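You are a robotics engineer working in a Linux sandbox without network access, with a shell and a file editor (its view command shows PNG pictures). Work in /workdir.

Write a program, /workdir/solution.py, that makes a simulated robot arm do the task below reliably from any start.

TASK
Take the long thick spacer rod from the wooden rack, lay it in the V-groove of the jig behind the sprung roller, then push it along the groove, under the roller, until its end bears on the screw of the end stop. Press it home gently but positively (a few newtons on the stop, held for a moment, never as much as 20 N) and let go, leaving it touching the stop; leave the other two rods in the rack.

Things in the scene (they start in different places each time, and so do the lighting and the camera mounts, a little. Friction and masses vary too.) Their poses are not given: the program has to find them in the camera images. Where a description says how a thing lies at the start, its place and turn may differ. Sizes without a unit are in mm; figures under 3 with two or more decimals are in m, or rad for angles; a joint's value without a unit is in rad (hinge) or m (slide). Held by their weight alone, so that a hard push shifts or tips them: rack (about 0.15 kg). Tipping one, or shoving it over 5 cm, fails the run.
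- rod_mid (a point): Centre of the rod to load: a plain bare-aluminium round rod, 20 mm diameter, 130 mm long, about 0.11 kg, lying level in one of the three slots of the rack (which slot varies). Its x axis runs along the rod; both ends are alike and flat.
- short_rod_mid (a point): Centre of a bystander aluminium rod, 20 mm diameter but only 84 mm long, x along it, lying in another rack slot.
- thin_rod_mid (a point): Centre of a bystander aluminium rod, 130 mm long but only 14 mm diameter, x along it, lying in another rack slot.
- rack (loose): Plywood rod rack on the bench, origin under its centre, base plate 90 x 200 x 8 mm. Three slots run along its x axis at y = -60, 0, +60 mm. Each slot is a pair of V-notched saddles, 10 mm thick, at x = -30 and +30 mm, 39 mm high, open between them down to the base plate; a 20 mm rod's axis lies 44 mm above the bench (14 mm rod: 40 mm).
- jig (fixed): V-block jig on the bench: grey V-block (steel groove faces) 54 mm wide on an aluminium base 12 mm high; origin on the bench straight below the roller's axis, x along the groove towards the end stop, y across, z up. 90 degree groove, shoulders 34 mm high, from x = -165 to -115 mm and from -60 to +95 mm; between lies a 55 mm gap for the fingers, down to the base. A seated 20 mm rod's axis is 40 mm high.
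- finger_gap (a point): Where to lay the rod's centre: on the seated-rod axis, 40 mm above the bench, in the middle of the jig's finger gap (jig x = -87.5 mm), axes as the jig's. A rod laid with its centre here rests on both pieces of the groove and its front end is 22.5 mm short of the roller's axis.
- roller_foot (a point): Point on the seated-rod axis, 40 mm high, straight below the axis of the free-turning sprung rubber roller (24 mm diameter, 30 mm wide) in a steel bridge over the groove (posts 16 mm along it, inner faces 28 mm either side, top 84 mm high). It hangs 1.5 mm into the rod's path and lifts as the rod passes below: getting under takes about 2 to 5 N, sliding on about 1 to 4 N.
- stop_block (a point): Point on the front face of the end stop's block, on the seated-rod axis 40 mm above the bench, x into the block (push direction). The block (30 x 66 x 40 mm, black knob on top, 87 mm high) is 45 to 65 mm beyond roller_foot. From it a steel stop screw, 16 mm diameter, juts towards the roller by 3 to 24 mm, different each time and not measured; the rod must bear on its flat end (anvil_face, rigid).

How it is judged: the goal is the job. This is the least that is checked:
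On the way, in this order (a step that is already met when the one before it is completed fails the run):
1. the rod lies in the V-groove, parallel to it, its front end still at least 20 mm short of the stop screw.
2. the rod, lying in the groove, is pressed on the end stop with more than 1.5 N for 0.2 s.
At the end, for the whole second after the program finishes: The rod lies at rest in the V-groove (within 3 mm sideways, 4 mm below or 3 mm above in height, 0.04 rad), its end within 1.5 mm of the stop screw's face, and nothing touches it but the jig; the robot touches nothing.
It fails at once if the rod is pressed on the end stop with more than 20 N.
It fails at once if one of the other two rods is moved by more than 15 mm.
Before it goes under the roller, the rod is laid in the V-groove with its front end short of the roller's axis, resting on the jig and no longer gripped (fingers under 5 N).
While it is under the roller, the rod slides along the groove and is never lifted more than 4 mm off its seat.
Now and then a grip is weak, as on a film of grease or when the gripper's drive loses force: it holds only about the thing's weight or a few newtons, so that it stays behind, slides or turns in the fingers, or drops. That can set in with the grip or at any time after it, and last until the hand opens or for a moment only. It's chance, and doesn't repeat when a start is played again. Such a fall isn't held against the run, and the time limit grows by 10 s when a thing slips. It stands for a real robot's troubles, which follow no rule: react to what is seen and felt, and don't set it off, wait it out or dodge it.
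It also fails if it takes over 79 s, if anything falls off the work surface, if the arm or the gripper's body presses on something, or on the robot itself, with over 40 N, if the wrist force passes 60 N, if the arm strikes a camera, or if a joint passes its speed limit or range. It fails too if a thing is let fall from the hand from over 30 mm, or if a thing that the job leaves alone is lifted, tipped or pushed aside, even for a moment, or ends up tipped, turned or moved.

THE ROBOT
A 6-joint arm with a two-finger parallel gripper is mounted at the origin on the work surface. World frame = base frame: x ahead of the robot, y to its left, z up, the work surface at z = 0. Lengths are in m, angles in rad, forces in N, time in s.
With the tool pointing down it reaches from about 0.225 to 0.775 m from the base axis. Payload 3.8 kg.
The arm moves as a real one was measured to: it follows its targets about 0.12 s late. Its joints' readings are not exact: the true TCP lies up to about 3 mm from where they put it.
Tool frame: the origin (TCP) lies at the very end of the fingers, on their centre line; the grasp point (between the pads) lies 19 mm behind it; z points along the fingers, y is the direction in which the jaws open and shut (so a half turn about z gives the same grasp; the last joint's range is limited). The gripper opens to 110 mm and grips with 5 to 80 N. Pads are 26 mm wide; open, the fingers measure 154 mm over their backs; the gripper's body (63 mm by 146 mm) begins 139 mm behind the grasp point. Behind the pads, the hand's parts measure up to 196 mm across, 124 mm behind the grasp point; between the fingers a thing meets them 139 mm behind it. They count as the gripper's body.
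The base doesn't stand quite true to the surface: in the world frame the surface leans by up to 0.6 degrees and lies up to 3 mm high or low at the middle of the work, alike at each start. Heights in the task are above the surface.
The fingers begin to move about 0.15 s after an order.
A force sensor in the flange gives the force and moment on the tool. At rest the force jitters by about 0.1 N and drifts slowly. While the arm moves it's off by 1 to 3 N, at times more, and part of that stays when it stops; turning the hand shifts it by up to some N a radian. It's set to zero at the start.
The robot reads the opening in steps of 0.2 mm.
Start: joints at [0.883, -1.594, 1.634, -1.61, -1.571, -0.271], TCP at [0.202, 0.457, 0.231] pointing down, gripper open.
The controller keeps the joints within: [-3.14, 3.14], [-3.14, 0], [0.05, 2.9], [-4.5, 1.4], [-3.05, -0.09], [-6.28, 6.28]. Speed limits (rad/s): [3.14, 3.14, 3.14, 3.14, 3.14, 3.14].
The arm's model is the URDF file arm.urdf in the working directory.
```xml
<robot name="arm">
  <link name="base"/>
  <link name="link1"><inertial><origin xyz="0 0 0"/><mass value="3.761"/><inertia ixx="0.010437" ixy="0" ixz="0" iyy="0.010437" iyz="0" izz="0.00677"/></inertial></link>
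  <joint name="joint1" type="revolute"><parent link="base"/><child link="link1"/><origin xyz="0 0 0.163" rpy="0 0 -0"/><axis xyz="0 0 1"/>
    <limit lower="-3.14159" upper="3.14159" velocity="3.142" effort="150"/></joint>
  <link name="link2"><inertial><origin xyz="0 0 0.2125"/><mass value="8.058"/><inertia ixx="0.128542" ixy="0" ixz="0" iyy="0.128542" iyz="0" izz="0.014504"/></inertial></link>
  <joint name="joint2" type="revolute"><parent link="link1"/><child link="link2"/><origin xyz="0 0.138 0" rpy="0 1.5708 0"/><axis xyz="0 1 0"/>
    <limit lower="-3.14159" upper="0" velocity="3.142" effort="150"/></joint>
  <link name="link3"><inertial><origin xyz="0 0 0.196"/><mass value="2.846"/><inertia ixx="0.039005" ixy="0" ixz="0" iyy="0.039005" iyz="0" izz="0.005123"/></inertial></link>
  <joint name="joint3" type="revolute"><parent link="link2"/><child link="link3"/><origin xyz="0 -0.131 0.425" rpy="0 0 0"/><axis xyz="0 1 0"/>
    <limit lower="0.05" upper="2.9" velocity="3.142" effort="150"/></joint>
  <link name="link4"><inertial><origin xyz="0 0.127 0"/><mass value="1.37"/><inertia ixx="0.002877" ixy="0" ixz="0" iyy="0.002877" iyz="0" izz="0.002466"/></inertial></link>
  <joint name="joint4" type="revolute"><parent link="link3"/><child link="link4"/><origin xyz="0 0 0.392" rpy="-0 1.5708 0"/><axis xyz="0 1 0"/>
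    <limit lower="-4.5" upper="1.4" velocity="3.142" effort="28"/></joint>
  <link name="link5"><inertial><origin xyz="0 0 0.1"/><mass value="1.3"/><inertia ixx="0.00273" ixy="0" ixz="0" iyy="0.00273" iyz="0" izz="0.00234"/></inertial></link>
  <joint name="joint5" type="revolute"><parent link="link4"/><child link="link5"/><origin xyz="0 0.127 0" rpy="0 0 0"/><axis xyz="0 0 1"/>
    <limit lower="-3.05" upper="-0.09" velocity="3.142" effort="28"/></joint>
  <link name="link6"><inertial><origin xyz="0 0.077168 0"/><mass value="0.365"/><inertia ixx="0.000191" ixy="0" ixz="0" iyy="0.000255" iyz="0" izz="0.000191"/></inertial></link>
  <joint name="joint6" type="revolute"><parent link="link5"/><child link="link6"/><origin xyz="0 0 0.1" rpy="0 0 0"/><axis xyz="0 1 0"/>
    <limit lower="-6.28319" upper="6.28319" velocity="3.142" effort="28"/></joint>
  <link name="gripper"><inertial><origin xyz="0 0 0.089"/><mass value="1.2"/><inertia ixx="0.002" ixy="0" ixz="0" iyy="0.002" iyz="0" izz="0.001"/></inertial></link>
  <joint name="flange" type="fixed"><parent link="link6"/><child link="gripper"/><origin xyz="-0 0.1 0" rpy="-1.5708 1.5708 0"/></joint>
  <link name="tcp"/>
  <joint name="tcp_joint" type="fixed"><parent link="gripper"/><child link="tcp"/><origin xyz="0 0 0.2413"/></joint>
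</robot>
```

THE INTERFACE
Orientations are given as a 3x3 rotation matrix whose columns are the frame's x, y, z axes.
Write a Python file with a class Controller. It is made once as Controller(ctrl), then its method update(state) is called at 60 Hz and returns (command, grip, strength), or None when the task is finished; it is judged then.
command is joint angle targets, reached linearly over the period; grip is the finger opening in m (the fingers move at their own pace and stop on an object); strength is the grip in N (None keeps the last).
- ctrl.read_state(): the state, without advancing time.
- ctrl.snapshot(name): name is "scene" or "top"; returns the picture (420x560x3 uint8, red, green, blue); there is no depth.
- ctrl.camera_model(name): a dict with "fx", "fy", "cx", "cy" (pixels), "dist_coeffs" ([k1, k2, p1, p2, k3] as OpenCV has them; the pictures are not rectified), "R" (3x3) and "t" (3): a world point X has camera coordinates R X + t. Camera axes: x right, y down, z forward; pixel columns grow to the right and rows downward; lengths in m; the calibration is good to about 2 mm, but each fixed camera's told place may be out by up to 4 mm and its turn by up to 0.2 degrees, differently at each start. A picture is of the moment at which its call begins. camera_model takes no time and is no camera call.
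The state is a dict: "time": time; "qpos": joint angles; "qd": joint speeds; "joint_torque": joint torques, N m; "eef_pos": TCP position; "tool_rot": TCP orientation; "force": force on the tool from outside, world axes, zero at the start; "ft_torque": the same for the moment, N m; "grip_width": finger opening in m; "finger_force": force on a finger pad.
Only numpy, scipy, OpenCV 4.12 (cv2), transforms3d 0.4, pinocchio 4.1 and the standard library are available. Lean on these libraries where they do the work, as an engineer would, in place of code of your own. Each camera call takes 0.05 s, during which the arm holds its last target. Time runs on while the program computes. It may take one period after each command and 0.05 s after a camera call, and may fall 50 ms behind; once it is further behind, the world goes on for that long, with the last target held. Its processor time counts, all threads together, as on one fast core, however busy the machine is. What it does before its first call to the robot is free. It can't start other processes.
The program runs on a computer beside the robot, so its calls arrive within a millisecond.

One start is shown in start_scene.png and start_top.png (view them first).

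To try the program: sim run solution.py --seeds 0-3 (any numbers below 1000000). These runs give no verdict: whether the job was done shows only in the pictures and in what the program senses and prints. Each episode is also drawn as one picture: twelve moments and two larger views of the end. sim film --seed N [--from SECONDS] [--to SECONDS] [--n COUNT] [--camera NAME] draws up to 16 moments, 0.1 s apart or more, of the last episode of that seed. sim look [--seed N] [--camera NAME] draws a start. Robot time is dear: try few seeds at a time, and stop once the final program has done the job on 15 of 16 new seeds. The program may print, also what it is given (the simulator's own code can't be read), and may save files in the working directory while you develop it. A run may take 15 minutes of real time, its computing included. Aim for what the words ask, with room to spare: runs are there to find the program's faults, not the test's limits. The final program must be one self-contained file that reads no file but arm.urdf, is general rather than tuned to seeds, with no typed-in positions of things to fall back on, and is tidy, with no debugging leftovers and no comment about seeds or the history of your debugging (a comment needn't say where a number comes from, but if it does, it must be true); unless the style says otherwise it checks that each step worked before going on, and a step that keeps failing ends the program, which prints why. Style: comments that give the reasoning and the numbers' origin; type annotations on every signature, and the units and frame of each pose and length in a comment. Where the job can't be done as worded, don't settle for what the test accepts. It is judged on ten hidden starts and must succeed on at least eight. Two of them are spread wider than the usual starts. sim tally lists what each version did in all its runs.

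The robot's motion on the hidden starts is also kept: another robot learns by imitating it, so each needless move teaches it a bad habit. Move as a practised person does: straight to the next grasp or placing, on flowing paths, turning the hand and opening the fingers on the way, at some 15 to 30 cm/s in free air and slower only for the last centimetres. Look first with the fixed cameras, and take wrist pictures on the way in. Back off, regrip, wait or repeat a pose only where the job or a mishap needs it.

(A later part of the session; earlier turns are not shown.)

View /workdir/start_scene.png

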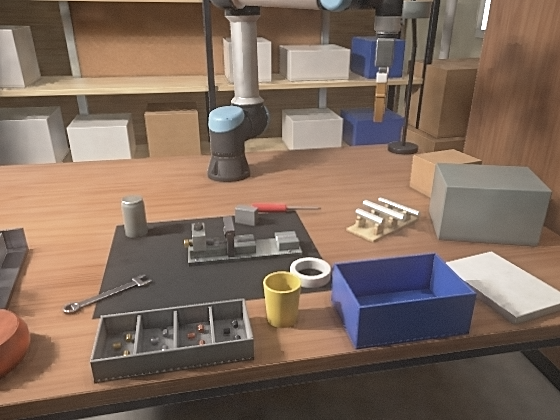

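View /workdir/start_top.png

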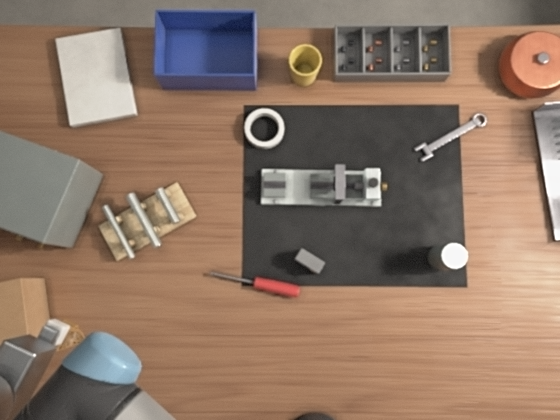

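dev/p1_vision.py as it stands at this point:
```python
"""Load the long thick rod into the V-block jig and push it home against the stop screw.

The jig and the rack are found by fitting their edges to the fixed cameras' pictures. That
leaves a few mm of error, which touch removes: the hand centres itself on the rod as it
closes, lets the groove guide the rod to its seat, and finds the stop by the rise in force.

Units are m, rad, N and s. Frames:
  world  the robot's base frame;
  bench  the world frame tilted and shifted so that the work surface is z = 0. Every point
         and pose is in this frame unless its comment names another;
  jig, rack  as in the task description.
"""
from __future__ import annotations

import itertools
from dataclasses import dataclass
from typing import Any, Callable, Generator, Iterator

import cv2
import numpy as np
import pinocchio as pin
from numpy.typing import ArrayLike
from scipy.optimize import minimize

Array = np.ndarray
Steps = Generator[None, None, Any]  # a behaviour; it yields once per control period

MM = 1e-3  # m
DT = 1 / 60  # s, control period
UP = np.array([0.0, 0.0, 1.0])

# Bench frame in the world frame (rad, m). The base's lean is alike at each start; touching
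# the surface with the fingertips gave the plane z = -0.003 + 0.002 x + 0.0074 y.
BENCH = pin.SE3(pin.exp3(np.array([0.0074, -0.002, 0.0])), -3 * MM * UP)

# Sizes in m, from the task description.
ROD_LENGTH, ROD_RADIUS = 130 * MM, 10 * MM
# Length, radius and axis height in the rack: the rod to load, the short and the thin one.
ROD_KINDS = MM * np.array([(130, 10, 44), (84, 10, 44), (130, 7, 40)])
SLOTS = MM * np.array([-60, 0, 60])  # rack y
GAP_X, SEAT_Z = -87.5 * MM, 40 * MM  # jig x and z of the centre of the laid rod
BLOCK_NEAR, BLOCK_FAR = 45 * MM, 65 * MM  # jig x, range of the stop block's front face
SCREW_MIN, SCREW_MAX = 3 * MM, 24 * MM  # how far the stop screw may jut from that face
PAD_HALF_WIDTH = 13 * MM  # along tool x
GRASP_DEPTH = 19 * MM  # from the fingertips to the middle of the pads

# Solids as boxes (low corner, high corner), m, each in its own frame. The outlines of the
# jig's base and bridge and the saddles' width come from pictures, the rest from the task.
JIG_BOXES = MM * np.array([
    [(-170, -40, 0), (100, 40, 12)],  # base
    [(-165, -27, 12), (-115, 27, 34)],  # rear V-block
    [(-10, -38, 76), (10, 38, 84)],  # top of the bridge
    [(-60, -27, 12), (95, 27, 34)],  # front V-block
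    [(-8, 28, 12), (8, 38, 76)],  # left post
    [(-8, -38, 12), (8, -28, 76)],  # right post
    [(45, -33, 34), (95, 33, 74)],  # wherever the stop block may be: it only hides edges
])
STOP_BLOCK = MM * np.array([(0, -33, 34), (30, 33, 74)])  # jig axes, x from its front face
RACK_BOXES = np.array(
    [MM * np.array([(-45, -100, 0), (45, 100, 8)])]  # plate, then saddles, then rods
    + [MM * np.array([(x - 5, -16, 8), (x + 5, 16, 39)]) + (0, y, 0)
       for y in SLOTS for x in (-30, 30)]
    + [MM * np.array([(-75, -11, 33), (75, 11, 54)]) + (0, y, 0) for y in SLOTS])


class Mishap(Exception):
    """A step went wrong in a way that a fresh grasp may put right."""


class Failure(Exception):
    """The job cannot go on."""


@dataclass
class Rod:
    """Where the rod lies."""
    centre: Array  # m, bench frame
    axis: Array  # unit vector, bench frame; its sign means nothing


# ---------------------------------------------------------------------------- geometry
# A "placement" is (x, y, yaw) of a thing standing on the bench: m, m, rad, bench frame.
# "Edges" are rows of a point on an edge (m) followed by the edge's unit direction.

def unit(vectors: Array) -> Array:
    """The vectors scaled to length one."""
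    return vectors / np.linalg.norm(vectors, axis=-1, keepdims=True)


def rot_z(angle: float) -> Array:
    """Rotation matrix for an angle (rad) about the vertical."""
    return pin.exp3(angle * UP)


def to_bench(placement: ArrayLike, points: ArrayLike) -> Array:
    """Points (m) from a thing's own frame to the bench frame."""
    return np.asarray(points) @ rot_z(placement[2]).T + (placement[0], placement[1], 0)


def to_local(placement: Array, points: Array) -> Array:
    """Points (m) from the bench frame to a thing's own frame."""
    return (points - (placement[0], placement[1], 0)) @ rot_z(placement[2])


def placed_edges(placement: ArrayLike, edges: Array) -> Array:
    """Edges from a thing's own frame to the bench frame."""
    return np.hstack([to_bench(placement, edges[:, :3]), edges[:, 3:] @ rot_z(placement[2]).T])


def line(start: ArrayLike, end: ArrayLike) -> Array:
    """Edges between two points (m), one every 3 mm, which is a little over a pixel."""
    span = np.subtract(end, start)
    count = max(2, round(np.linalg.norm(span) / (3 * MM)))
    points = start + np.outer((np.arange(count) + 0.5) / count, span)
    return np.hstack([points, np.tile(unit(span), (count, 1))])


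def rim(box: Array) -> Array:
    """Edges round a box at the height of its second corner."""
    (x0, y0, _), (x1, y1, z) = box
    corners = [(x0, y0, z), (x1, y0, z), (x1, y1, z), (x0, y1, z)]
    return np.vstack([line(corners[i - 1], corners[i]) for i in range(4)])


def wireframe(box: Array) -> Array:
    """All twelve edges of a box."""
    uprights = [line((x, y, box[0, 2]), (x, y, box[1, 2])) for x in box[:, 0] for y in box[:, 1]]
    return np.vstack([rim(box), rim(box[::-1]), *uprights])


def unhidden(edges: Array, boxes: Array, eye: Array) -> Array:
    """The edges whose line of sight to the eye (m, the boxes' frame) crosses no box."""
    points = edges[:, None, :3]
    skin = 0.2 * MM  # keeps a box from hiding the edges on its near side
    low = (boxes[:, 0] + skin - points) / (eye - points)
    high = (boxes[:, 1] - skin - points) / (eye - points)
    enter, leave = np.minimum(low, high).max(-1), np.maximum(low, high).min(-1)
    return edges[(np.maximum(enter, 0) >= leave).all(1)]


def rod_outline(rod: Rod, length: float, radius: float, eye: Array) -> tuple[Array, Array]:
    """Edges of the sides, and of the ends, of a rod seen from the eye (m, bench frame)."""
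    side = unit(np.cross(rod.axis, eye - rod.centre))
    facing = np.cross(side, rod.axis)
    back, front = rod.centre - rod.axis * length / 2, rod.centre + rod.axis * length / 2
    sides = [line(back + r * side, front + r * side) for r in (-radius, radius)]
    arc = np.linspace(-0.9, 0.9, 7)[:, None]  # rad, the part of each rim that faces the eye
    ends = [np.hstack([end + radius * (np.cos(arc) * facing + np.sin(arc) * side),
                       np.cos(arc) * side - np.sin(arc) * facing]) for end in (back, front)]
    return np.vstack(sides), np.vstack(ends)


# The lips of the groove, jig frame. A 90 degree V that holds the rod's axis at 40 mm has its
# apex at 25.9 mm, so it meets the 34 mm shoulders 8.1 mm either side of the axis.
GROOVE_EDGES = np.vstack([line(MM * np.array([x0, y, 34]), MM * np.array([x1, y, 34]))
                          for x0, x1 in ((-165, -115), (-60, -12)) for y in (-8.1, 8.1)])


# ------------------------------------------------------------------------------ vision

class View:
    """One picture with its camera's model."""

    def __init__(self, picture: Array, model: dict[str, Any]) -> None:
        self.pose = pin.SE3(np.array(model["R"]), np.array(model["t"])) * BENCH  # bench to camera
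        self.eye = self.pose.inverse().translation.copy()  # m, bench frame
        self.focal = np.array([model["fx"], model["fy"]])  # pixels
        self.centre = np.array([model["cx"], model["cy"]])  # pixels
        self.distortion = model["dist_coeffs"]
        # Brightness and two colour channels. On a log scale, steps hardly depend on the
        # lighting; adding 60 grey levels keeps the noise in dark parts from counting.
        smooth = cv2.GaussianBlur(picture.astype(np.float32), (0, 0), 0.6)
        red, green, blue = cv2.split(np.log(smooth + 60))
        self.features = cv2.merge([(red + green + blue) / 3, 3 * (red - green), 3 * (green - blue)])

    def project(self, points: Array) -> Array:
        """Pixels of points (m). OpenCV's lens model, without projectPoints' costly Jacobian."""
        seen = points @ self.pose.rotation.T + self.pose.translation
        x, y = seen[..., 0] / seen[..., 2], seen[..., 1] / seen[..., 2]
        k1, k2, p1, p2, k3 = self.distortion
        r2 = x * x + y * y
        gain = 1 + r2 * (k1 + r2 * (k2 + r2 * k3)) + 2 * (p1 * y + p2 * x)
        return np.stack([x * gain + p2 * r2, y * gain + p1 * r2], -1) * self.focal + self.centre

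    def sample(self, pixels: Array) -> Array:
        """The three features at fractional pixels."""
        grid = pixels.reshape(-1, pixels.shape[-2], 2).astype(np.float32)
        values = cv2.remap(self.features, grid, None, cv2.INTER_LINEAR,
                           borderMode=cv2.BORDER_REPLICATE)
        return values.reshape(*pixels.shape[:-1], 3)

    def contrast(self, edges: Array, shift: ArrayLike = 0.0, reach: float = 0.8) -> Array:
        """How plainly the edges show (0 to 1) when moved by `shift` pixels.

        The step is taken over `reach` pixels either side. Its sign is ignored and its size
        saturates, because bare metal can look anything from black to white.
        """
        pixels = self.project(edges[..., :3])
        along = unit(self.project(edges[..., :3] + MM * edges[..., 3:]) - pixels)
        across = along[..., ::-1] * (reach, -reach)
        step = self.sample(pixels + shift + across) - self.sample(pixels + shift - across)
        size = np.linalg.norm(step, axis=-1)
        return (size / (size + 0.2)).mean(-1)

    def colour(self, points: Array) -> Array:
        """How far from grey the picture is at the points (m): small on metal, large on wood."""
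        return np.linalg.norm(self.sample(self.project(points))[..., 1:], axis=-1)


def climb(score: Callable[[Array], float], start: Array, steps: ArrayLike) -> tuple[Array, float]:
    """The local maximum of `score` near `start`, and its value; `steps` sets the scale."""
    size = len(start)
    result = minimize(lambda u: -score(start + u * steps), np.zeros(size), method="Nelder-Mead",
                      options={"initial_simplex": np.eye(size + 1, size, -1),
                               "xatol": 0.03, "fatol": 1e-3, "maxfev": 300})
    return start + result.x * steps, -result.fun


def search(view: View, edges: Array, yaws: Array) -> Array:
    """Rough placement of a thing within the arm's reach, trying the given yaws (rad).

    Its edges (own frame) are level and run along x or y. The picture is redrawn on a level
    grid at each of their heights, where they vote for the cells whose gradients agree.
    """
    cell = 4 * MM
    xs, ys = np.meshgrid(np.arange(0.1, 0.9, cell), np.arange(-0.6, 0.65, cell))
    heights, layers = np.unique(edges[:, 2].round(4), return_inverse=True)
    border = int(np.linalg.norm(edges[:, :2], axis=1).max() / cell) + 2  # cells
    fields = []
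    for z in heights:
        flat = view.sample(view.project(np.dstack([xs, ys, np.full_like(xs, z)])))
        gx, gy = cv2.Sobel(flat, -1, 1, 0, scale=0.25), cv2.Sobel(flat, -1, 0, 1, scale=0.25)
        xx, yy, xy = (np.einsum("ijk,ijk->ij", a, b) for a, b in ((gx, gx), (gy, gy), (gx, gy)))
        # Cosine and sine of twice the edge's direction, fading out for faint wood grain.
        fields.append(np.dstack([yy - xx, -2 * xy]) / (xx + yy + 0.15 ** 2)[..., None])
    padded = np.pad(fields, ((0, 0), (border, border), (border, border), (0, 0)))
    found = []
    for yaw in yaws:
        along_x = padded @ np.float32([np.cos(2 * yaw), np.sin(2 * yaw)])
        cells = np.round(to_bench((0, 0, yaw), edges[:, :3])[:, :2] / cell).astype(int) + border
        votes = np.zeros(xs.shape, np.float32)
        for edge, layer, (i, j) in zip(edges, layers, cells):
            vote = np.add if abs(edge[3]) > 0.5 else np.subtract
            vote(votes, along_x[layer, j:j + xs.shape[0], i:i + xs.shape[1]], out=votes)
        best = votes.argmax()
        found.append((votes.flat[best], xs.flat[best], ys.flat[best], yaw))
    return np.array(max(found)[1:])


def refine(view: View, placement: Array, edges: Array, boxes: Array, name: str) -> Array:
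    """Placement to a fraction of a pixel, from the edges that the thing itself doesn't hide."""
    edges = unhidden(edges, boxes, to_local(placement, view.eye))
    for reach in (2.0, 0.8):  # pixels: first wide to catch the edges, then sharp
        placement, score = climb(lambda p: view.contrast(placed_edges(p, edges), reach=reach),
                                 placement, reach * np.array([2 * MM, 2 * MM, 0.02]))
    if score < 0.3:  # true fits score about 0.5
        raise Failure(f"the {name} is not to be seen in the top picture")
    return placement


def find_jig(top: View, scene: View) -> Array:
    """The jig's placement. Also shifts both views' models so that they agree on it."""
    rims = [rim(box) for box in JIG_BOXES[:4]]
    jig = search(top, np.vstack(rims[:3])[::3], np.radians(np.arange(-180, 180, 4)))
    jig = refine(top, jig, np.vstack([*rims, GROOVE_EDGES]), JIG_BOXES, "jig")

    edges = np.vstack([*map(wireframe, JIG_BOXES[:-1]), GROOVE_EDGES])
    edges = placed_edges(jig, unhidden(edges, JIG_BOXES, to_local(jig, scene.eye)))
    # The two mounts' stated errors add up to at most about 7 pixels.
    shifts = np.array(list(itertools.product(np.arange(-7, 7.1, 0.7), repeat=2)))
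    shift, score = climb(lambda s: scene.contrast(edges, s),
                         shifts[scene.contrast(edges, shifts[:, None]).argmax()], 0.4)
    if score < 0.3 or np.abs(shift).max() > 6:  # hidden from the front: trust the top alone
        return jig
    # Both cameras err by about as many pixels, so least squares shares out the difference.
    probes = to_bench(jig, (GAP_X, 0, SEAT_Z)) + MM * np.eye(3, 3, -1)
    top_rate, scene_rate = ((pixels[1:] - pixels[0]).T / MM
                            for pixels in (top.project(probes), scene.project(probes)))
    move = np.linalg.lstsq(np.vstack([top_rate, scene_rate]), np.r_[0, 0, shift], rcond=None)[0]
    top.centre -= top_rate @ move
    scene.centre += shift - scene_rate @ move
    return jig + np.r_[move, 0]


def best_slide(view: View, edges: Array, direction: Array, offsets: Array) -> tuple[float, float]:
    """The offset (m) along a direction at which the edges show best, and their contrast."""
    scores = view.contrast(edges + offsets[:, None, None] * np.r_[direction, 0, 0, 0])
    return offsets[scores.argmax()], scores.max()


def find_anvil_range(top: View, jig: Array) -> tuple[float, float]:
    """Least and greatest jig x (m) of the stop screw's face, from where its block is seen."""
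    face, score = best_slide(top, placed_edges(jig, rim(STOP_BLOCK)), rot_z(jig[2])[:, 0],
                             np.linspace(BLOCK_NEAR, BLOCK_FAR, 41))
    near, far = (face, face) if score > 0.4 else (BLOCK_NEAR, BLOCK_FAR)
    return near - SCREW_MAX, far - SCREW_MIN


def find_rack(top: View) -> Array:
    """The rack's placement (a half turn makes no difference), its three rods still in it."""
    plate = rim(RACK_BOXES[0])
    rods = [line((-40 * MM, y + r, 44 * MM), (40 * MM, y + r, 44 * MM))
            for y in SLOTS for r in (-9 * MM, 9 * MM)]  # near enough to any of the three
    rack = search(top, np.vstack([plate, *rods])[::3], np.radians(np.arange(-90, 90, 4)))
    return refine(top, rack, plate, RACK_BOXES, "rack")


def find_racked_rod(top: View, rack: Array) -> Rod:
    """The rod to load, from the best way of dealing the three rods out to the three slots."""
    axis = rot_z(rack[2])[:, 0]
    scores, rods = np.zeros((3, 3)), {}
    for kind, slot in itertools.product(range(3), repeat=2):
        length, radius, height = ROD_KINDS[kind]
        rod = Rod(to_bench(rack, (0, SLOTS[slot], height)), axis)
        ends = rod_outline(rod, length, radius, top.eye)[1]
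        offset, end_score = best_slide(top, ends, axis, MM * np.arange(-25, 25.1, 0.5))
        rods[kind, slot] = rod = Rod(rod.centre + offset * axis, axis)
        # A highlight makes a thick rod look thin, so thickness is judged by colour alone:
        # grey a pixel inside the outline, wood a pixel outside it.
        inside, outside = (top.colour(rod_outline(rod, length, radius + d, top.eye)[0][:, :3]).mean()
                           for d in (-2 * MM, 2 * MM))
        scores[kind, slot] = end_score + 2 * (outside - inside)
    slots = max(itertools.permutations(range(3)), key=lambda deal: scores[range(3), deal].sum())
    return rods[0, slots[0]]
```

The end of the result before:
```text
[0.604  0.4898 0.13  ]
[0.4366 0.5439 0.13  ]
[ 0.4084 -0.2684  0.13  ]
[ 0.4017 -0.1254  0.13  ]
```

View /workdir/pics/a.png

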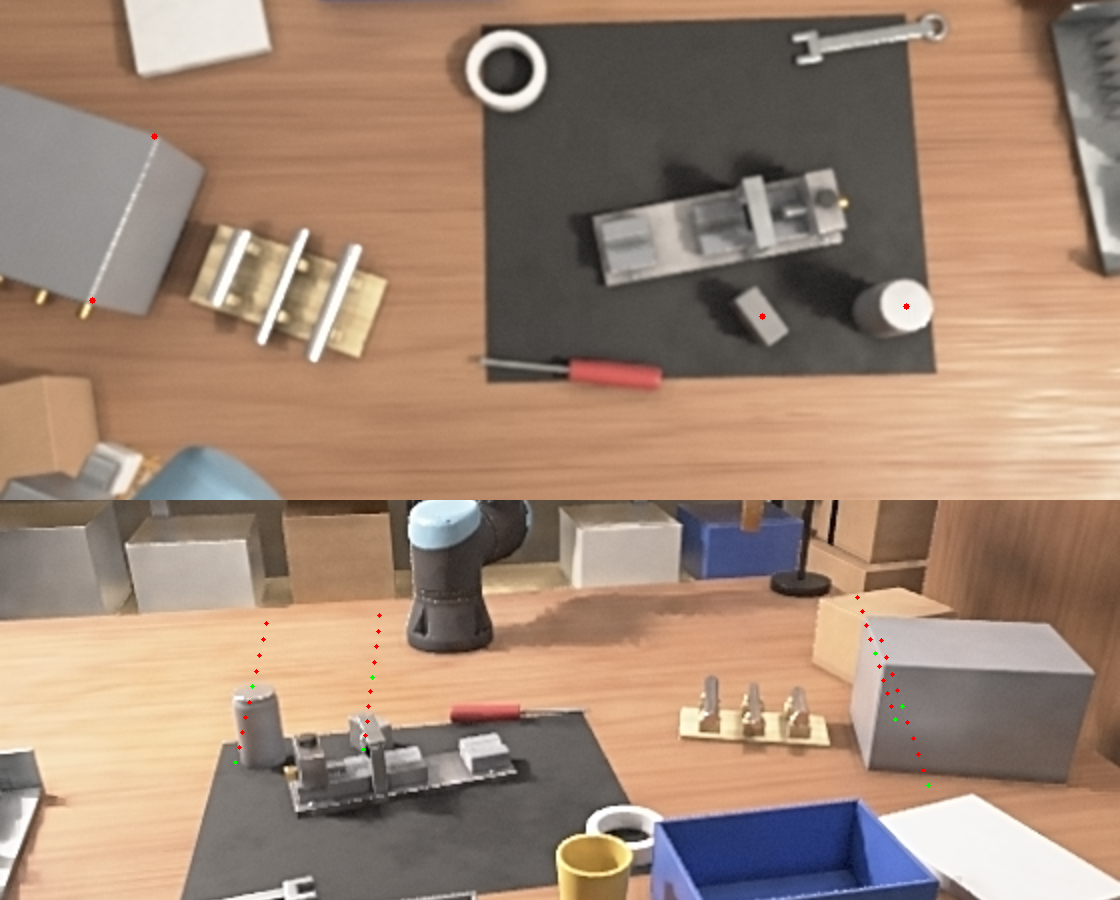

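```bash
cd /workdir; cat > dev/p2_stray.py <<'E'


def rod_skin(rod: Rod, eye: Array) -> Array:
    """Points (m) that cover a rod's picture as seen from the eye (m)."""
    side = unit(np.cross(rod.axis, eye - rod.centre))
    along, across = np.meshgrid(MM * np.linspace(-63, 63, 43), MM * np.linspace(-8, 8, 5))
    return rod.centre + np.outer(along, rod.axis) + np.outer(across, side)


def changed(before: View, now: View, points: Array) -> Array:
    """How much (0 to 1) the picture has changed at the points (m)."""
    pixels = now.project(points)
    squared = np.square(now.sample(pixels) - before.sample(pixels)).sum(-1)
    return squared / (squared + 0.2 ** 2)


def shiny(view: View, points: Array) -> Array:
    """How much (0 to 1) the points (m) look like aluminium: not wood, not the dark mat."""
    brightness = np.exp(view.sample(view.project(points))[..., 0]) - 60  # grey levels
    return np.clip((0.5 - view.colour(points)) / 0.25, 0, 1) * np.clip((brightness - 70) / 40, 0, 1)


class Survey:
    """What the cameras tell of the bench. The first pictures are kept to find a lost rod by."""

    def __init__(self, top: View, scene: View) -> None:
        self.top, self.scene = top, scene
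        self.jig = find_jig(top, scene)  # placement
        self.anvil_near, self.anvil_far = find_anvil_range(top, self.jig)  # m, jig x
        self.rack = find_rack(top)  # placement
        self.racked = find_racked_rod(top, self.rack)

    def in_groove(self, rod: Rod) -> bool:
        """Whether both of the rod's ends are nearer the seat than it could lie on a shoulder."""
        ends = to_local(self.jig, rod.centre + np.outer((-0.5, 0.5), ROD_LENGTH * rod.axis))
        return bool(JIG_BOXES[1, 0, 0] < ends[:, 0].mean() < 0.01
                    and np.abs(ends[:, 1]).max() < 6 * MM
                    and np.abs(ends[:, 2] - SEAT_Z).max() < 10 * MM)

    def find_rod_again(self, top: View, scene: View) -> Rod | None:
        """The rod, wherever it lies in new pictures taken with the arm at its start pose."""
        top.centre, scene.centre = self.top.centre, self.scene.centre
        first_place = cv2.convexHull(top.project(rod_skin(self.racked, top.eye)).round().astype(np.int32))
        before = copy.copy(self.top)  # blanked where the rod was, in case it is still there
        before.features = cv2.fillConvexPoly(self.top.features.copy(), first_place, (0, 0, 0))

        def evidence(points: Array) -> Array:
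            return changed(before, top, points) * shiny(top, points)

        # From above: the best rod-shaped patch of new metal, on a level grid at middling height.
        cell = 3 * MM
        xs, ys = np.meshgrid(np.arange(0.1, 0.9, cell), np.arange(-0.6, 0.65, cell))
        grid = np.dstack([xs, ys, np.full_like(xs, 0.03)])
        flat = evidence(grid).astype(np.float32)
        offsets = cell * np.dstack(np.meshgrid(np.arange(-24, 25), np.arange(-24, 25)))
        found = []
        for yaw in np.radians(np.arange(0, 180, 4)):
            along, across = np.moveaxis(np.abs(offsets @ rot_z(yaw)[:2, :2]), -1, 0)
            body = (along < ROD_LENGTH / 2) & (across < 8 * MM)
            flanks = (along < ROD_LENGTH / 2) & (np.abs(across - 22 * MM) < 6 * MM)
            match = cv2.filter2D(flat, -1, np.float32(body / body.sum() - 0.5 * flanks / flanks.sum()))
            found.append((match.max(), match.argmax(), yaw))
        score, index, yaw = max(found)
        if score < 0.25:
            return None

        # From the front: how high each end lies on its line of sight from above.
        def lifted(point: Array, z: float) -> Array:
            return top.eye + (point - top.eye) * (z - top.eye[2]) / (point[2] - top.eye[2])

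        def rod_from(p: Array) -> Rod:  # centre (m), yaw and rise (rad)
            return Rod(p[:3], rot_z(p[3]) @ (np.cos(p[4]), 0, np.sin(p[4])))

        def fit(p: Array) -> float:
            rod = rod_from(p)
            sides, ends = rod_outline(rod, ROD_LENGTH, ROD_RADIUS, top.eye)
            return (evidence(rod_skin(rod, top.eye)).mean()
                    + changed(self.scene, scene, rod_skin(rod, scene.eye)).mean()
                    + 0.5 * (top.contrast(sides) + top.contrast(ends)))

        ends = grid.reshape(-1, 3)[index] + np.outer((-0.5, 0.5), ROD_LENGTH * rot_z(yaw)[:, 0])
        # A rod that lines up with its slot or with the groove can only be lying in it.
        groove = Rod(to_bench(self.jig, (GAP_X, 0, SEAT_Z)), rot_z(self.jig[2])[:, 0])
        for seat, reach in ((self.racked, 30 * MM), (groove, 90 * MM)):
            apart = np.array([lifted(end, seat.centre[2]) for end in ends]) - seat.centre
            slide = (apart @ seat.axis).mean()
            if abs(slide) < reach and np.abs(apart @ np.cross(UP, seat.axis)).max() < 7 * MM:
                rims = rod_outline(seat, ROD_LENGTH, ROD_RADIUS, top.eye)[1]
                slide, _ = best_slide(top, rims, seat.axis, slide + MM * np.arange(-8, 8.1, 0.5))
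                return Rod(seat.centre + slide * seat.axis, seat.axis)
        guesses = []
        for heights in itertools.product(MM * np.arange(10, 71, 6), repeat=2):
            back, front = map(lifted, ends, heights)
            axis = unit(front - back)
            guesses.append(np.r_[(back + front) / 2, np.arctan2(axis[1], axis[0]), np.arcsin(axis[2])])
        # The small bias downwards puts a rod that is hidden from the front on the bench.
        guess = max(guesses, key=lambda p: fit(p) - 3 * p[2])
        if guess[2] < 17 * MM:  # flat on the bench, so its height is known exactly
            best, _ = climb(lambda p: fit(np.r_[p[:2], ROD_RADIUS, p[2], 0]),
                            guess[[0, 1, 3]], (3 * MM, 3 * MM, 0.04))
            return rod_from(np.r_[best[:2], ROD_RADIUS, best[2], 0])
        return rod_from(climb(fit, guess, (3 * MM, 3 * MM, 3 * MM, 0.04, 0.06))[0])

    def choose_hold(self, rod: Rod, tried: list[Array]) -> tuple[float, float]:
        """Where to grip a strayed rod: m along it from its centre, and the tips' m below it.

        The fingers need room beside it: none of the jig or the rack, no other thing in the
        first picture, and none of the places (m) where they have been `tried` in vain.
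        """
        on_saddles = np.linalg.norm(np.cross(rod.centre - self.racked.centre, self.racked.axis)) < MM
        if on_saddles:
            return (to_bench(self.rack, np.zeros(3)) - rod.centre) @ rod.axis, GRASP_DEPTH
        depth = ROD_RADIUS - 2 * MM  # the tips stop just short of whatever it lies on
        along, across = np.meshgrid(MM * np.arange(-16, 17, 4),
                                    MM * np.r_[-35:-16:3, 17:36:3])  # both tips, 3 mm to spare
        tips = (np.outer(along, rod.axis) + np.outer(across, unit(np.cross(UP, rod.axis)))
                - depth * UP)

        def cost(offset: float) -> float:
            middle = rod.centre + offset * rod.axis
            hits = 0.0
            for placement, boxes in ((self.jig, JIG_BOXES), (self.rack, RACK_BOXES)):
                points = to_local(placement, middle + tips)[:, None]
                under = (points < boxes[:, 1]).all(-1) & (points > boxes[:, 0])[..., :2].all(-1)
                hits += under.any(1).mean()
            clutter = self.top.sample(self.top.project(middle + tips))[:, 0].std()
            failed = sum(np.linalg.norm(middle - place) < 12 * MM for place in tried)
            return 10 * hits + clutter + 3 * failed + 2 * abs(offset)

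        return min(MM * np.arange(-56, 57, 8), key=cost), depth
E
sed -i 's/^import itertools/import copy\nimport itertools/; s/Callable, Generator, Iterator/Callable, Generator/' dev/p1_vision.py
cat > dev/p3_motion.py <<'E'


# ------------------------------------------------------------------------------ motion
# A "pose" of the hand is (x, y, z, yaw, rise), bench frame: the TCP (m), then the heading
# and the slope (rad) of the tool's x axis, which lies along the rod. The fingers point down.

FREE_SPEED = 0.28  # m/s in free air
NEAR_SPEED = 0.10  # m/s for the last centimetres
SLIDE_SPEED = 0.035  # m/s under the roller
# A contact goes on closing for the arm's 0.12 s lag, and along the groove the hand measured
# about 6 N/mm stiff: this speed (m/s) adds some 7 N at most to the force that stopped it.
FEEL_SPEED = 0.010
TURN_SPEED = 1.3  # rad/s

# Fingertip heights, m. In the pictures the box beside the rack is 150 mm tall, and nothing
# around the jig is over 95 mm. The push clears the 34 mm shoulders and covers the rod's axis.
APPROACH_Z, CARRY_Z, PUSH_Z = 0.17, 0.11, 38 * MM

OPENING = 44 * MM  # leaves 12 mm to the rod, and about as much to its neighbours in the rack
GRIP_FORCE = 20.0  # N: ample for a 1.1 N rod, without making every bump a rigid one
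PRESS_FORCE = 5.0  # N on the stop: well above the 1.5 N asked for, far below 20 N
LEVER = 0.31  # m, wrist moment per level newton on the fingertips, measured on the jig
ATTEMPTS = 5  # grasps; about as many as the time limit has room for


def periods(seconds: float) -> range:
    """One item for each control period in the given time."""
    return range(round(seconds / DT))


def shifted(pose: Array, offset: Array) -> Array:
    """The pose moved by an offset (m, bench frame)."""
    return pose + np.r_[offset, 0, 0]


def at_height(pose: Array, z: float) -> Array:
    """The pose moved up or down to a height (m, bench frame)."""
    return shifted(pose, (z - pose[2]) * UP)


def tool_axes(pose: Array) -> Array:
    """The tool frame's axes, as columns, in the bench frame."""
    return pin.rpy.rpyToMatrix(np.pi, -pose[4], pose[3])


def nearest_turn(yaw: float, present: float, period: float) -> float:
    """The yaw, give or take whole periods, that is nearest the present one (all rad)."""
    return yaw + period * round((present - yaw) / period)


class Arm:
    """The robot's senses, and its target as a pose of the hand."""

    def __init__(self, ctrl: Any) -> None:
        self.model = pin.buildModelFromUrdf("arm.urdf")
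        self.data = self.model.createData()
        self.tcp = self.model.getFrameId("tcp")
        self.state = ctrl.read_state()
        self.joints = np.array(self.state["qpos"])  # rad, the last command
        heading = BENCH.rotation.T @ self.state["tool_rot"][:, 0]
        self.home = np.r_[self.position, np.arctan2(heading[1], heading[0]), 0]  # pose
        self.target = self.previous = self.home  # poses, of this period and the one before
        self.opening = self.width  # m, the order to the fingers

    @property
    def position(self) -> Array:
        """The TCP as measured (m, bench frame)."""
        return BENCH.actInv(np.array(self.state["eef_pos"]))

    @property
    def width(self) -> float:
        """The fingers' opening as measured (m)."""
        return self.state["grip_width"]

    @property
    def pad_force(self) -> float:
        """The force on a finger (N). Unlike the wrist's, it is zero when nothing touches."""
        return self.state["finger_force"]

    @property
    def force(self) -> Array:
        """Force on the fingertips (N, world axes); x and y from the far quieter moment."""
        moment = self.state["ft_torque"]
        return np.array([-moment[1] / LEVER, moment[0] / LEVER, self.state["force"][2]])

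    def command(self) -> tuple[Array, float, float]:
        """Joint targets (rad), opening (m) and grip (N). Targets move little, so two Newton steps do."""
        goal = BENCH * pin.SE3(tool_axes(self.target), self.target[:3])  # world frame
        joints = self.joints
        for _ in range(2):
            jacobian = pin.computeFrameJacobian(self.model, self.data, joints, self.tcp)
            pin.framesForwardKinematics(self.model, self.data, joints)
            error = pin.log6(self.data.oMf[self.tcp].actInv(goal)).vector
            joints = joints + np.linalg.solve(jacobian, error)
        if (np.any(np.abs(joints - self.joints) > 0.9 * DT * self.model.velocityLimit)
                or np.any(joints < self.model.lowerPositionLimit)
                or np.any(joints > self.model.upperPositionLimit)):
            raise Failure("the way on is beyond the arm's reach")
        self.joints = joints
        return joints, self.opening, GRIP_FORCE

    def path(self, *legs: tuple[Array, float], blend: float = 0.5) -> Array:
        """One pose per period from the present target through legs of (end pose, m/s).

        Smoothing over `blend` seconds rounds the corners and eases every change of speed.
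        """
        poses, times = [self.target], [0.0]
        for pose, speed in legs:
            change = pose - poses[-1]
            times.append(times[-1] + max(np.linalg.norm(change[:3]) / speed,
                                         np.abs(change[3:]).max() / TURN_SPEED, DT))
            poses.append(pose)
        window = np.hanning(round(blend / DT) + 1)
        ticks = np.arange(DT - blend, times[-1] + blend + DT, DT)
        return np.column_stack([np.convolve(np.interp(ticks, times, part), window / window.sum(), "valid")
                                for part in np.transpose(poses)])

    def move(self, *legs: tuple[Array, float], blend: float = 0.5) -> Steps:
        """Follow a path to its end."""
        for pose in self.path(*legs, blend=blend):
            self.target = pose
            yield

    def drift(self, velocity: Array) -> None:
        """Advance the target by one period at a velocity (m/s, bench frame)."""
        self.target = shifted(self.target, velocity * DT)

    def relax(self) -> None:
        """Take the target back to where the hand is, which unloads a contact."""
        self.target = np.r_[self.position, self.target[3:]]

    def brake(self) -> Steps:
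        """Come smoothly to rest from the middle of a path."""
        step = self.target - self.previous
        for share in np.linspace(1, 0, len(periods(0.25))):
            self.target = self.target + share * step
            yield


# ----------------------------------------------------------------------------- the job

class Controller:
    """Does the job step by step; after a mishap it looks for the rod and carries on from there."""

    def __init__(self, ctrl: Any) -> None:
        cv2.setNumThreads(1)  # every thread's time is charged, so more of them gain nothing
        self.ctrl = ctrl
        self.arm = Arm(ctrl)
        self.survey: Survey  # made from the first pictures
        self.groove_y = 0.0  # m, jig y at which the groove was felt
        self.tried: list[Array] = []  # m, points on the rod where the fingers found no room
        self.script = self.run()

    def update(self, state: dict[str, Any]) -> tuple[Array, float, float] | None:
        """One control period: joint targets (rad), opening (m) and grip (N), or None at the end."""
        self.arm.state = state
        last_target = self.arm.target
        try:
            next(self.script)
            self.arm.previous = last_target
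            return self.arm.command()
        except StopIteration:
            return None
        except Failure as reason:
            print(f"Giving up: {reason}.")
            return None

    def run(self) -> Steps:
        """The whole job."""
        self.survey = Survey(*self.look())
        rod, hold = self.survey.racked, (0.0, GRASP_DEPTH)
        for attempt in range(1, ATTEMPTS + 1):
            try:
                if not self.survey.in_groove(rod):
                    lead = yield from self.pick(rod, *hold)
                    rod = yield from self.lay(lead, hold[1])
                yield from self.push(rod)
                return
            except Mishap as mishap:
                print(f"At {self.arm.state['time']:.1f} s {mishap}.")
                yield from self.stand_clear()
                if attempt == ATTEMPTS:
                    raise Failure(f"{ATTEMPTS} attempts failed; in the last, {mishap}") from mishap
            rod = yield from self.watch_rod_settle()
            hold = self.survey.choose_hold(rod, self.tried)

    def look(self) -> list[View]:
        """New views from the top and the scene camera."""
        return [View(self.ctrl.snapshot(name), self.ctrl.camera_model(name))
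                for name in ("top", "scene")]

    def over_groove(self, x: float, z: float) -> Array:
        """The pose at jig x and z (m) with the jaws across the groove, by the shorter turn."""
        jig = self.survey.jig
        return np.r_[to_bench(jig, (x, self.groove_y, z)),
                     nearest_turn(jig[2], self.arm.target[3], np.pi), 0]

    def pick(self, rod: Rod, offset: float, depth: float) -> Steps:
        """Grip the rod `offset` m along its axis, the tips `depth` m past it.

        Returns how far (m) the hand is ahead of the rod's centre along tool x.
        """
        arm = self.arm
        yaw = nearest_turn(np.arctan2(rod.axis[1], rod.axis[0]), arm.target[3], np.pi)
        sense = np.sign(rod.axis @ rot_z(yaw)[:, 0])
        place = rod.centre + offset * rod.axis
        grasp = np.r_[place, yaw, np.arcsin(sense * rod.axis[2])]
        inward = tool_axes(grasp)[:, 2]
        grasp = shifted(grasp, depth * inward)
        # Beside a strayed rod the fingers may land on something, so they must be able to stop.
        last_speed = NEAR_SPEED if depth == GRASP_DEPTH else 2 * FEEL_SPEED
        arm.opening = OPENING
        for pose in arm.path((at_height(shifted(grasp, -0.04 * inward), APPROACH_Z), FREE_SPEED),
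                             (shifted(grasp, -0.04 * inward), FREE_SPEED), (grasp, last_speed)):
            arm.target = pose
            yield
            if arm.pad_force > 1.0:
                arm.relax()
                self.tried.append(place)
                raise Mishap("the fingers met something on the way down to the rod")
        for _ in range(3):
            if (yield from self.grip()):
                return sense * offset
            print(f"At {arm.state['time']:.1f} s the grip felt weak; gripping again.")
            yield from self.release()
        raise Mishap("the grip stayed weak")

    def grip(self) -> Steps:
        """Close on the rod without shoving it, and tell whether the grip is firm.

        Once one pad touches, the hand moves so that this pad stands still while the other
        comes on; the cameras' error would otherwise drag the light rack along.
        """
        arm = self.arm
        start, across = arm.target, tool_axes(arm.target)[:, 1]
        zero, side, first_width = arm.force, 0.0, 0.0
        arm.opening = 34 * MM
        for _ in periods(1.5):
            arm.opening = max(0.0, arm.opening - 0.035 * DT)
            yield
            sideways = (arm.force - zero) @ across
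            if arm.pad_force < 0.05:
                zero = arm.force
            elif not side and abs(sideways) > 0.2:
                side, first_width = np.sign(sideways), max(arm.width, 2 * ROD_RADIUS)
            closed = first_width - max(arm.width, 2 * ROD_RADIUS)
            arm.target = shifted(start, side * across * closed / 2)
            if arm.pad_force > 0.8 * GRIP_FORCE or arm.width < ROD_RADIUS:
                break
        # The pads give, so that the 20 mm rod reads about 17 mm and the thin one would read 11.
        if not 14 * MM < arm.width < 22 * MM:
            raise Mishap(f"the fingers closed to {arm.width / MM:.0f} mm, which is not the rod")
        return arm.pad_force > 0.8 * GRIP_FORCE

    def release(self) -> Steps:
        """Open the fingers; they are off the rod by the time the lagging arm moves."""
        self.arm.opening = OPENING
        for _ in periods(0.25):
            yield

    def lay(self, lead: float, depth: float) -> Steps:
        """Carry the rod to the jig and leave it in the groove; returns where it lies.

        The hand is `lead` m ahead of the rod's centre, the tips `depth` m below its axis.
        """
        arm, jig = self.arm, self.survey.jig
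        seat = self.over_groove(GAP_X, SEAT_Z - depth)
        if abs(lead) > 5 * MM:  # the fingers need the gap, so the longer part must point back
            seat[3] = nearest_turn(jig[2] + np.pi * (lead < 0), arm.target[3], 2 * np.pi)
        forces: list[Array] = []
        for pose in arm.path((shifted(arm.target, 0.015 * UP), NEAR_SPEED),
                             (at_height(arm.target, CARRY_Z), FREE_SPEED),
                             (at_height(seat, CARRY_Z), FREE_SPEED),
                             (shifted(seat, 0.04 * UP), 2 * NEAR_SPEED),
                             (shifted(seat, 8 * MM * UP), NEAR_SPEED),
                             (shifted(seat, -3 * MM * UP), 0.8 * FEEL_SPEED)):
            arm.target = pose
            yield
            if arm.width < ROD_RADIUS:
                yield from self.brake()
                raise Mishap("the rod slipped out of the fingers")
            forces.append(arm.force)
            zero = np.median(forces[-20:], axis=0)  # follows the sensor's wandering offset
            distance = np.linalg.norm(arm.position - seat[:3])
            # The rod should land in the last 4 mm. Higher up, where only a rod that has
            # shifted in the fingers can, the limit must clear the moving sensor's noise.
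            limit = 1.5 if distance < 5.5 * MM else 5.0
            if distance < 0.06 and np.mean(forces[-2:], axis=0)[2] - zero[2] > limit:
                break
        seated = yield from self.seat_rod(seat, zero)
        arm.relax()
        yield from self.release()
        if not seated or distance > 5.5 * MM:
            raise Mishap("the rod did not come to rest at the height of its seat")
        return Rod(to_bench(jig, (GAP_X, 0, SEAT_Z)) - lead * tool_axes(seat)[:, 0], rot_z(jig[2])[:, 0])

    def seat_rod(self, seat: Array, zero: Array) -> Steps:
        """Let the groove steer the rod down to the `seat` pose; tell whether it got there.

        `zero` is the force (N) read in free air. The first sideways push shows which way the
        groove's middle is, and the height still to lose about how far. A flat shoulder gives
        no such hint, so a wrong guess is reversed after 10 mm.
        """
        arm = self.arm
        across = rot_z(self.survey.jig[2])[:, 1]
        side, reversals = 0.0, 0
        for _ in periods(6.0):
            force, apart = arm.force - zero, arm.position - seat[:3]
            sideways, pressing = force @ across, force[2] > 0.8
            if apart[2] < 0.7 * MM and pressing:
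                self.groove_y += apart @ across
                return True
            if not side and force[2] > 2.5:
                side = np.sign(sideways)
            if side * sideways < -1 - 0.6 * force[2] or side * (apart @ across) > 10 * MM:
                side, reversals = -side, reversals + 1
            if apart[2] < -2 * MM or reversals > 2 or arm.width < ROD_RADIUS:
                break
            # Gains in mm/s per N, low enough to be stable with the arm's stiffness and lag.
            steer = 0.8 * MM * sideways + pressing * side * min(2.5 * apart[2], 8 * MM)
            arm.drift(steer * across + 0.5 * MM * (force[2] - 8) * UP)
            yield
        return False

    def push(self, rod: Rod) -> Steps:
        """Go behind the laid rod and push it to the stop with the edge of the shut fingers."""
        arm, survey = self.arm, self.survey
        along = rot_z(survey.jig[2])[:, 0]
        reach = ROD_LENGTH + PAD_HALF_WIDTH  # m from the pushing TCP to the rod's front end
        doubt = 10 * MM  # allowance for the cameras' error along the groove
        behind = to_local(survey.jig, rod.centre)[0] + ROD_LENGTH / 2 - reach - 1.5 * doubt
        first, last = survey.anvil_near - reach - doubt, survey.anvil_far - reach + doubt
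        over_rod = SEAT_Z + ROD_RADIUS + 12 * MM
        if arm.target[2] < over_rod:  # still astride the rod: out of the gap and back over it
            way_in = [(self.over_groove(GAP_X, SEAT_Z + ROD_RADIUS), 1.5 * NEAR_SPEED),
                      (self.over_groove(GAP_X - 0.02, over_rod), 2 * NEAR_SPEED)]
        else:
            way_in = [(self.over_groove(behind, CARRY_Z), FREE_SPEED)]
        pushes: list[float] = []
        for pose in arm.path(*way_in, (self.over_groove(behind, over_rod), 2 * NEAR_SPEED),
                             (self.over_groove(behind, PUSH_Z), 0.7 * NEAR_SPEED),
                             (self.over_groove(first - MM, PUSH_Z), SLIDE_SPEED),
                             (self.over_groove(last, PUSH_Z), FEEL_SPEED), blend=0.3):
            arm.target = pose
            if pose[2] > SEAT_Z + ROD_RADIUS + 2 * MM:
                arm.opening = 0.0
            yield
            pushes.append(-arm.force @ along)
            x, _, z = to_local(survey.jig, arm.position)
            landed = arm.width < ROD_RADIUS and z > PUSH_Z + 5 * MM and arm.pad_force > 2
            if landed or pushes[-1] > 12:  # N, over twice what the roller may take
                arm.relax()
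                raise Mishap("the fingers were held up short of the stop")
            drag = np.median(pushes[-30:])  # N, what mere sliding takes
            if x > first and pushes[-1] > drag + 1.5:
                yield from self.press(along, drag, last)
                return
        raise Mishap("the push ended without meeting the stop")

    def press(self, along: Array, drag: float, last: float) -> Steps:
        """Hold the rod on the stop for a moment, then leave it.

        `along` is the groove's direction, `drag` (N) the part of the push that friction may
        take, and `last` the jig x (m) of the TCP past which there can be no stop.
        """
        arm = self.arm
        held = 0
        for _ in periods(15.0):
            on_stop = -arm.force @ along - drag
            held = held + 1 if on_stop > 0.6 * PRESS_FORCE else 0
            if held * DT > 0.5:
                print(f"The rod is home: held on the stop with {on_stop:.1f} N.")
                # Straight back first, so that the fingers don't drag the rod's end upwards.
                clear = shifted(arm.target, -8 * MM * along)
                yield from arm.move((clear, NEAR_SPEED / 2),
                                    (at_height(shifted(clear, -0.01 * along), CARRY_Z), 2 * NEAR_SPEED),
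                                    blend=0.3)
                return
            if to_local(self.survey.jig, arm.position)[0] > last:
                break
            arm.drift(0.6 * MM * (PRESS_FORCE - on_stop) * along)
            yield
        arm.relax()
        raise Mishap("the rod would not bear steadily on the stop")

    def stand_clear(self) -> Steps:
        """Let go, and go back to the start pose, where the arm hides nothing from the cameras."""
        arm = self.arm
        if arm.width > ROD_RADIUS and arm.opening < OPENING:
            yield from self.release()
        yield from arm.move((shifted(arm.target, 0.015 * UP), NEAR_SPEED),
                            (at_height(arm.target, APPROACH_Z), FREE_SPEED), (arm.home, FREE_SPEED))

    def watch_rod_settle(self) -> Steps:
        """Returns the rod once two looks in a row agree, for a fallen rod may still be rolling."""
        earlier = None
        for _ in range(20):
            for _ in periods(0.15):
                yield
            rod = self.survey.find_rod_again(*self.look())
            if rod and earlier and np.linalg.norm(rod.centre - earlier.centre) < 2 * MM:
                return rod
            earlier = rod
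        raise Failure("the rod is not to be seen lying still anywhere")
E
cat > dev/build.sh <<'E'
cd /workdir; cat dev/p1_vision.py dev/p2_stray.py dev/p3_motion.py > solution.py; cat solution.py dev/logtail.py > dev/t.py
E
cat >> dev/logtail.py <<'E'
    def seat_rod(s,seat,zero):
        t=s.arm.state['time'];h=s.arm.position[2]-seat[2];r=yield from _Base.seat_rod(s,seat,zero)
        print('touch %.1f seat %s %.2fs y %.1f w %.1f'%(h*1e3,r,s.arm.state['time']-t,s.groove_y*1e3,s.arm.width*1e3));return r
    def grip(s):
        p=s.arm.target;r=yield from _Base.grip(s);print('centred %.1f'%(np.linalg.norm(s.arm.target-p)*1e3));return r
    def press(s,a,drag,last):
        print('stop %.1f in %.1f..%.1f drag %.1f'%(to_local(s.jig,s.arm.position)[0]*1e3+143,s.survey.anvil_near*1e3,s.survey.anvil_far*1e3,drag));yield from _Base.press(s,a,drag,last)
    def watch_rod_settle(s):
        r=yield from _Base.watch_rod_settle(s);print('found t=%.1f'%s.arm.state['time'],r.centre.round(3),r.axis.round(2),'jig',to_local(s.jig,r.centre).round(3),np.round(s.survey.choose_hold(r,s.tried),3));return r
    jig=property(lambda s:s.survey.jig)
E
sh dev/build.sh; sim run dev/t.py --seeds 2-5
```

```text
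seed 2: ran (15.64 s, 0.38 s of it while the program computed)
  peaks (forces smoothed over 0.04 s; joint_speed as a share of its limit): {'wrist_N': 10.43, 'joint_speed': 0.46}
  printed:
    centred 0.1
    touch 2.9 seat True 0.75s y -2.7 w 17.4
    stop 40.4 in 34.0..55.0 drag 1.2
    The rod is home: held on the stop with 5.9 N.
    log 31078
seed 3: ran (22.17 s, 0.93 s of it while the program computed)
  peaks (forces smoothed over 0.04 s; joint_speed as a share of its limit): {'wrist_N': 15.73, 'joint_speed': 0.39}
  printed:
    centred 3.6
    touch 5.1 seat False 0.75s y 0.0 w 16.5
    At 7.8 s the rod did not come to rest at the height of its seat.
    found t=12.1 [ 0.617 -0.116  0.04 ] [ 0.04 -1.    0.  ] jig [-0.086 -0.     0.04 ] [0.    0.008]
    stop 36.7 in 23.5..44.5 drag 1.2
    The rod is home: held on the stop with 4.8 N.
    log 45850
seed 4: ran (16.66 s, 0.41 s of it while the program computed)
  peaks (forces smoothed over 0.04 s; joint_speed as a share of its limit): {'wrist_N': 7.42, 'joint_speed': 0.51}
  printed:
    centred 4.0
    touch 3.6 seat True 0.87s y 4.2 w 17.4
    stop 48.5 in 33.5..54.5 drag 1.3
    The rod is home: held on the stop with 5.9 N.
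    log 44930
seed 5: ran (26.14 s, 0.97 s of it while the program computed)
  peaks (forces smoothed over 0.04 s; joint_speed as a share of its limit): {'wrist_N': 10.67, 'joint_speed': 0.45}
  printed:
    centred 4.0
    touch 3.8 seat False 6.00s y 0.0 w 16.5
    At 13.2 s the rod did not come to rest at the height of its seat.
    found t=17.5 [ 0.654 -0.053  0.04 ] [-0.13 -0.99  0.  ] jig [-0.086 -0.     0.04 ] [-0.008  0.008]
    stop 21.3 in 21.0..42.0 drag 1.1
    The rod is home: held on the stop with 4.8 N.
    log 27121
seed 2 drawn, picture: /workdir/pics/film_24_2.png
seed 3 drawn, picture: /workdir/pics/film_24_3.png
seed 4 drawn, picture: /workdir/pics/film_24_4.png
seed 5 drawn, picture: /workdir/pics/film_24_5.png
4 run
```

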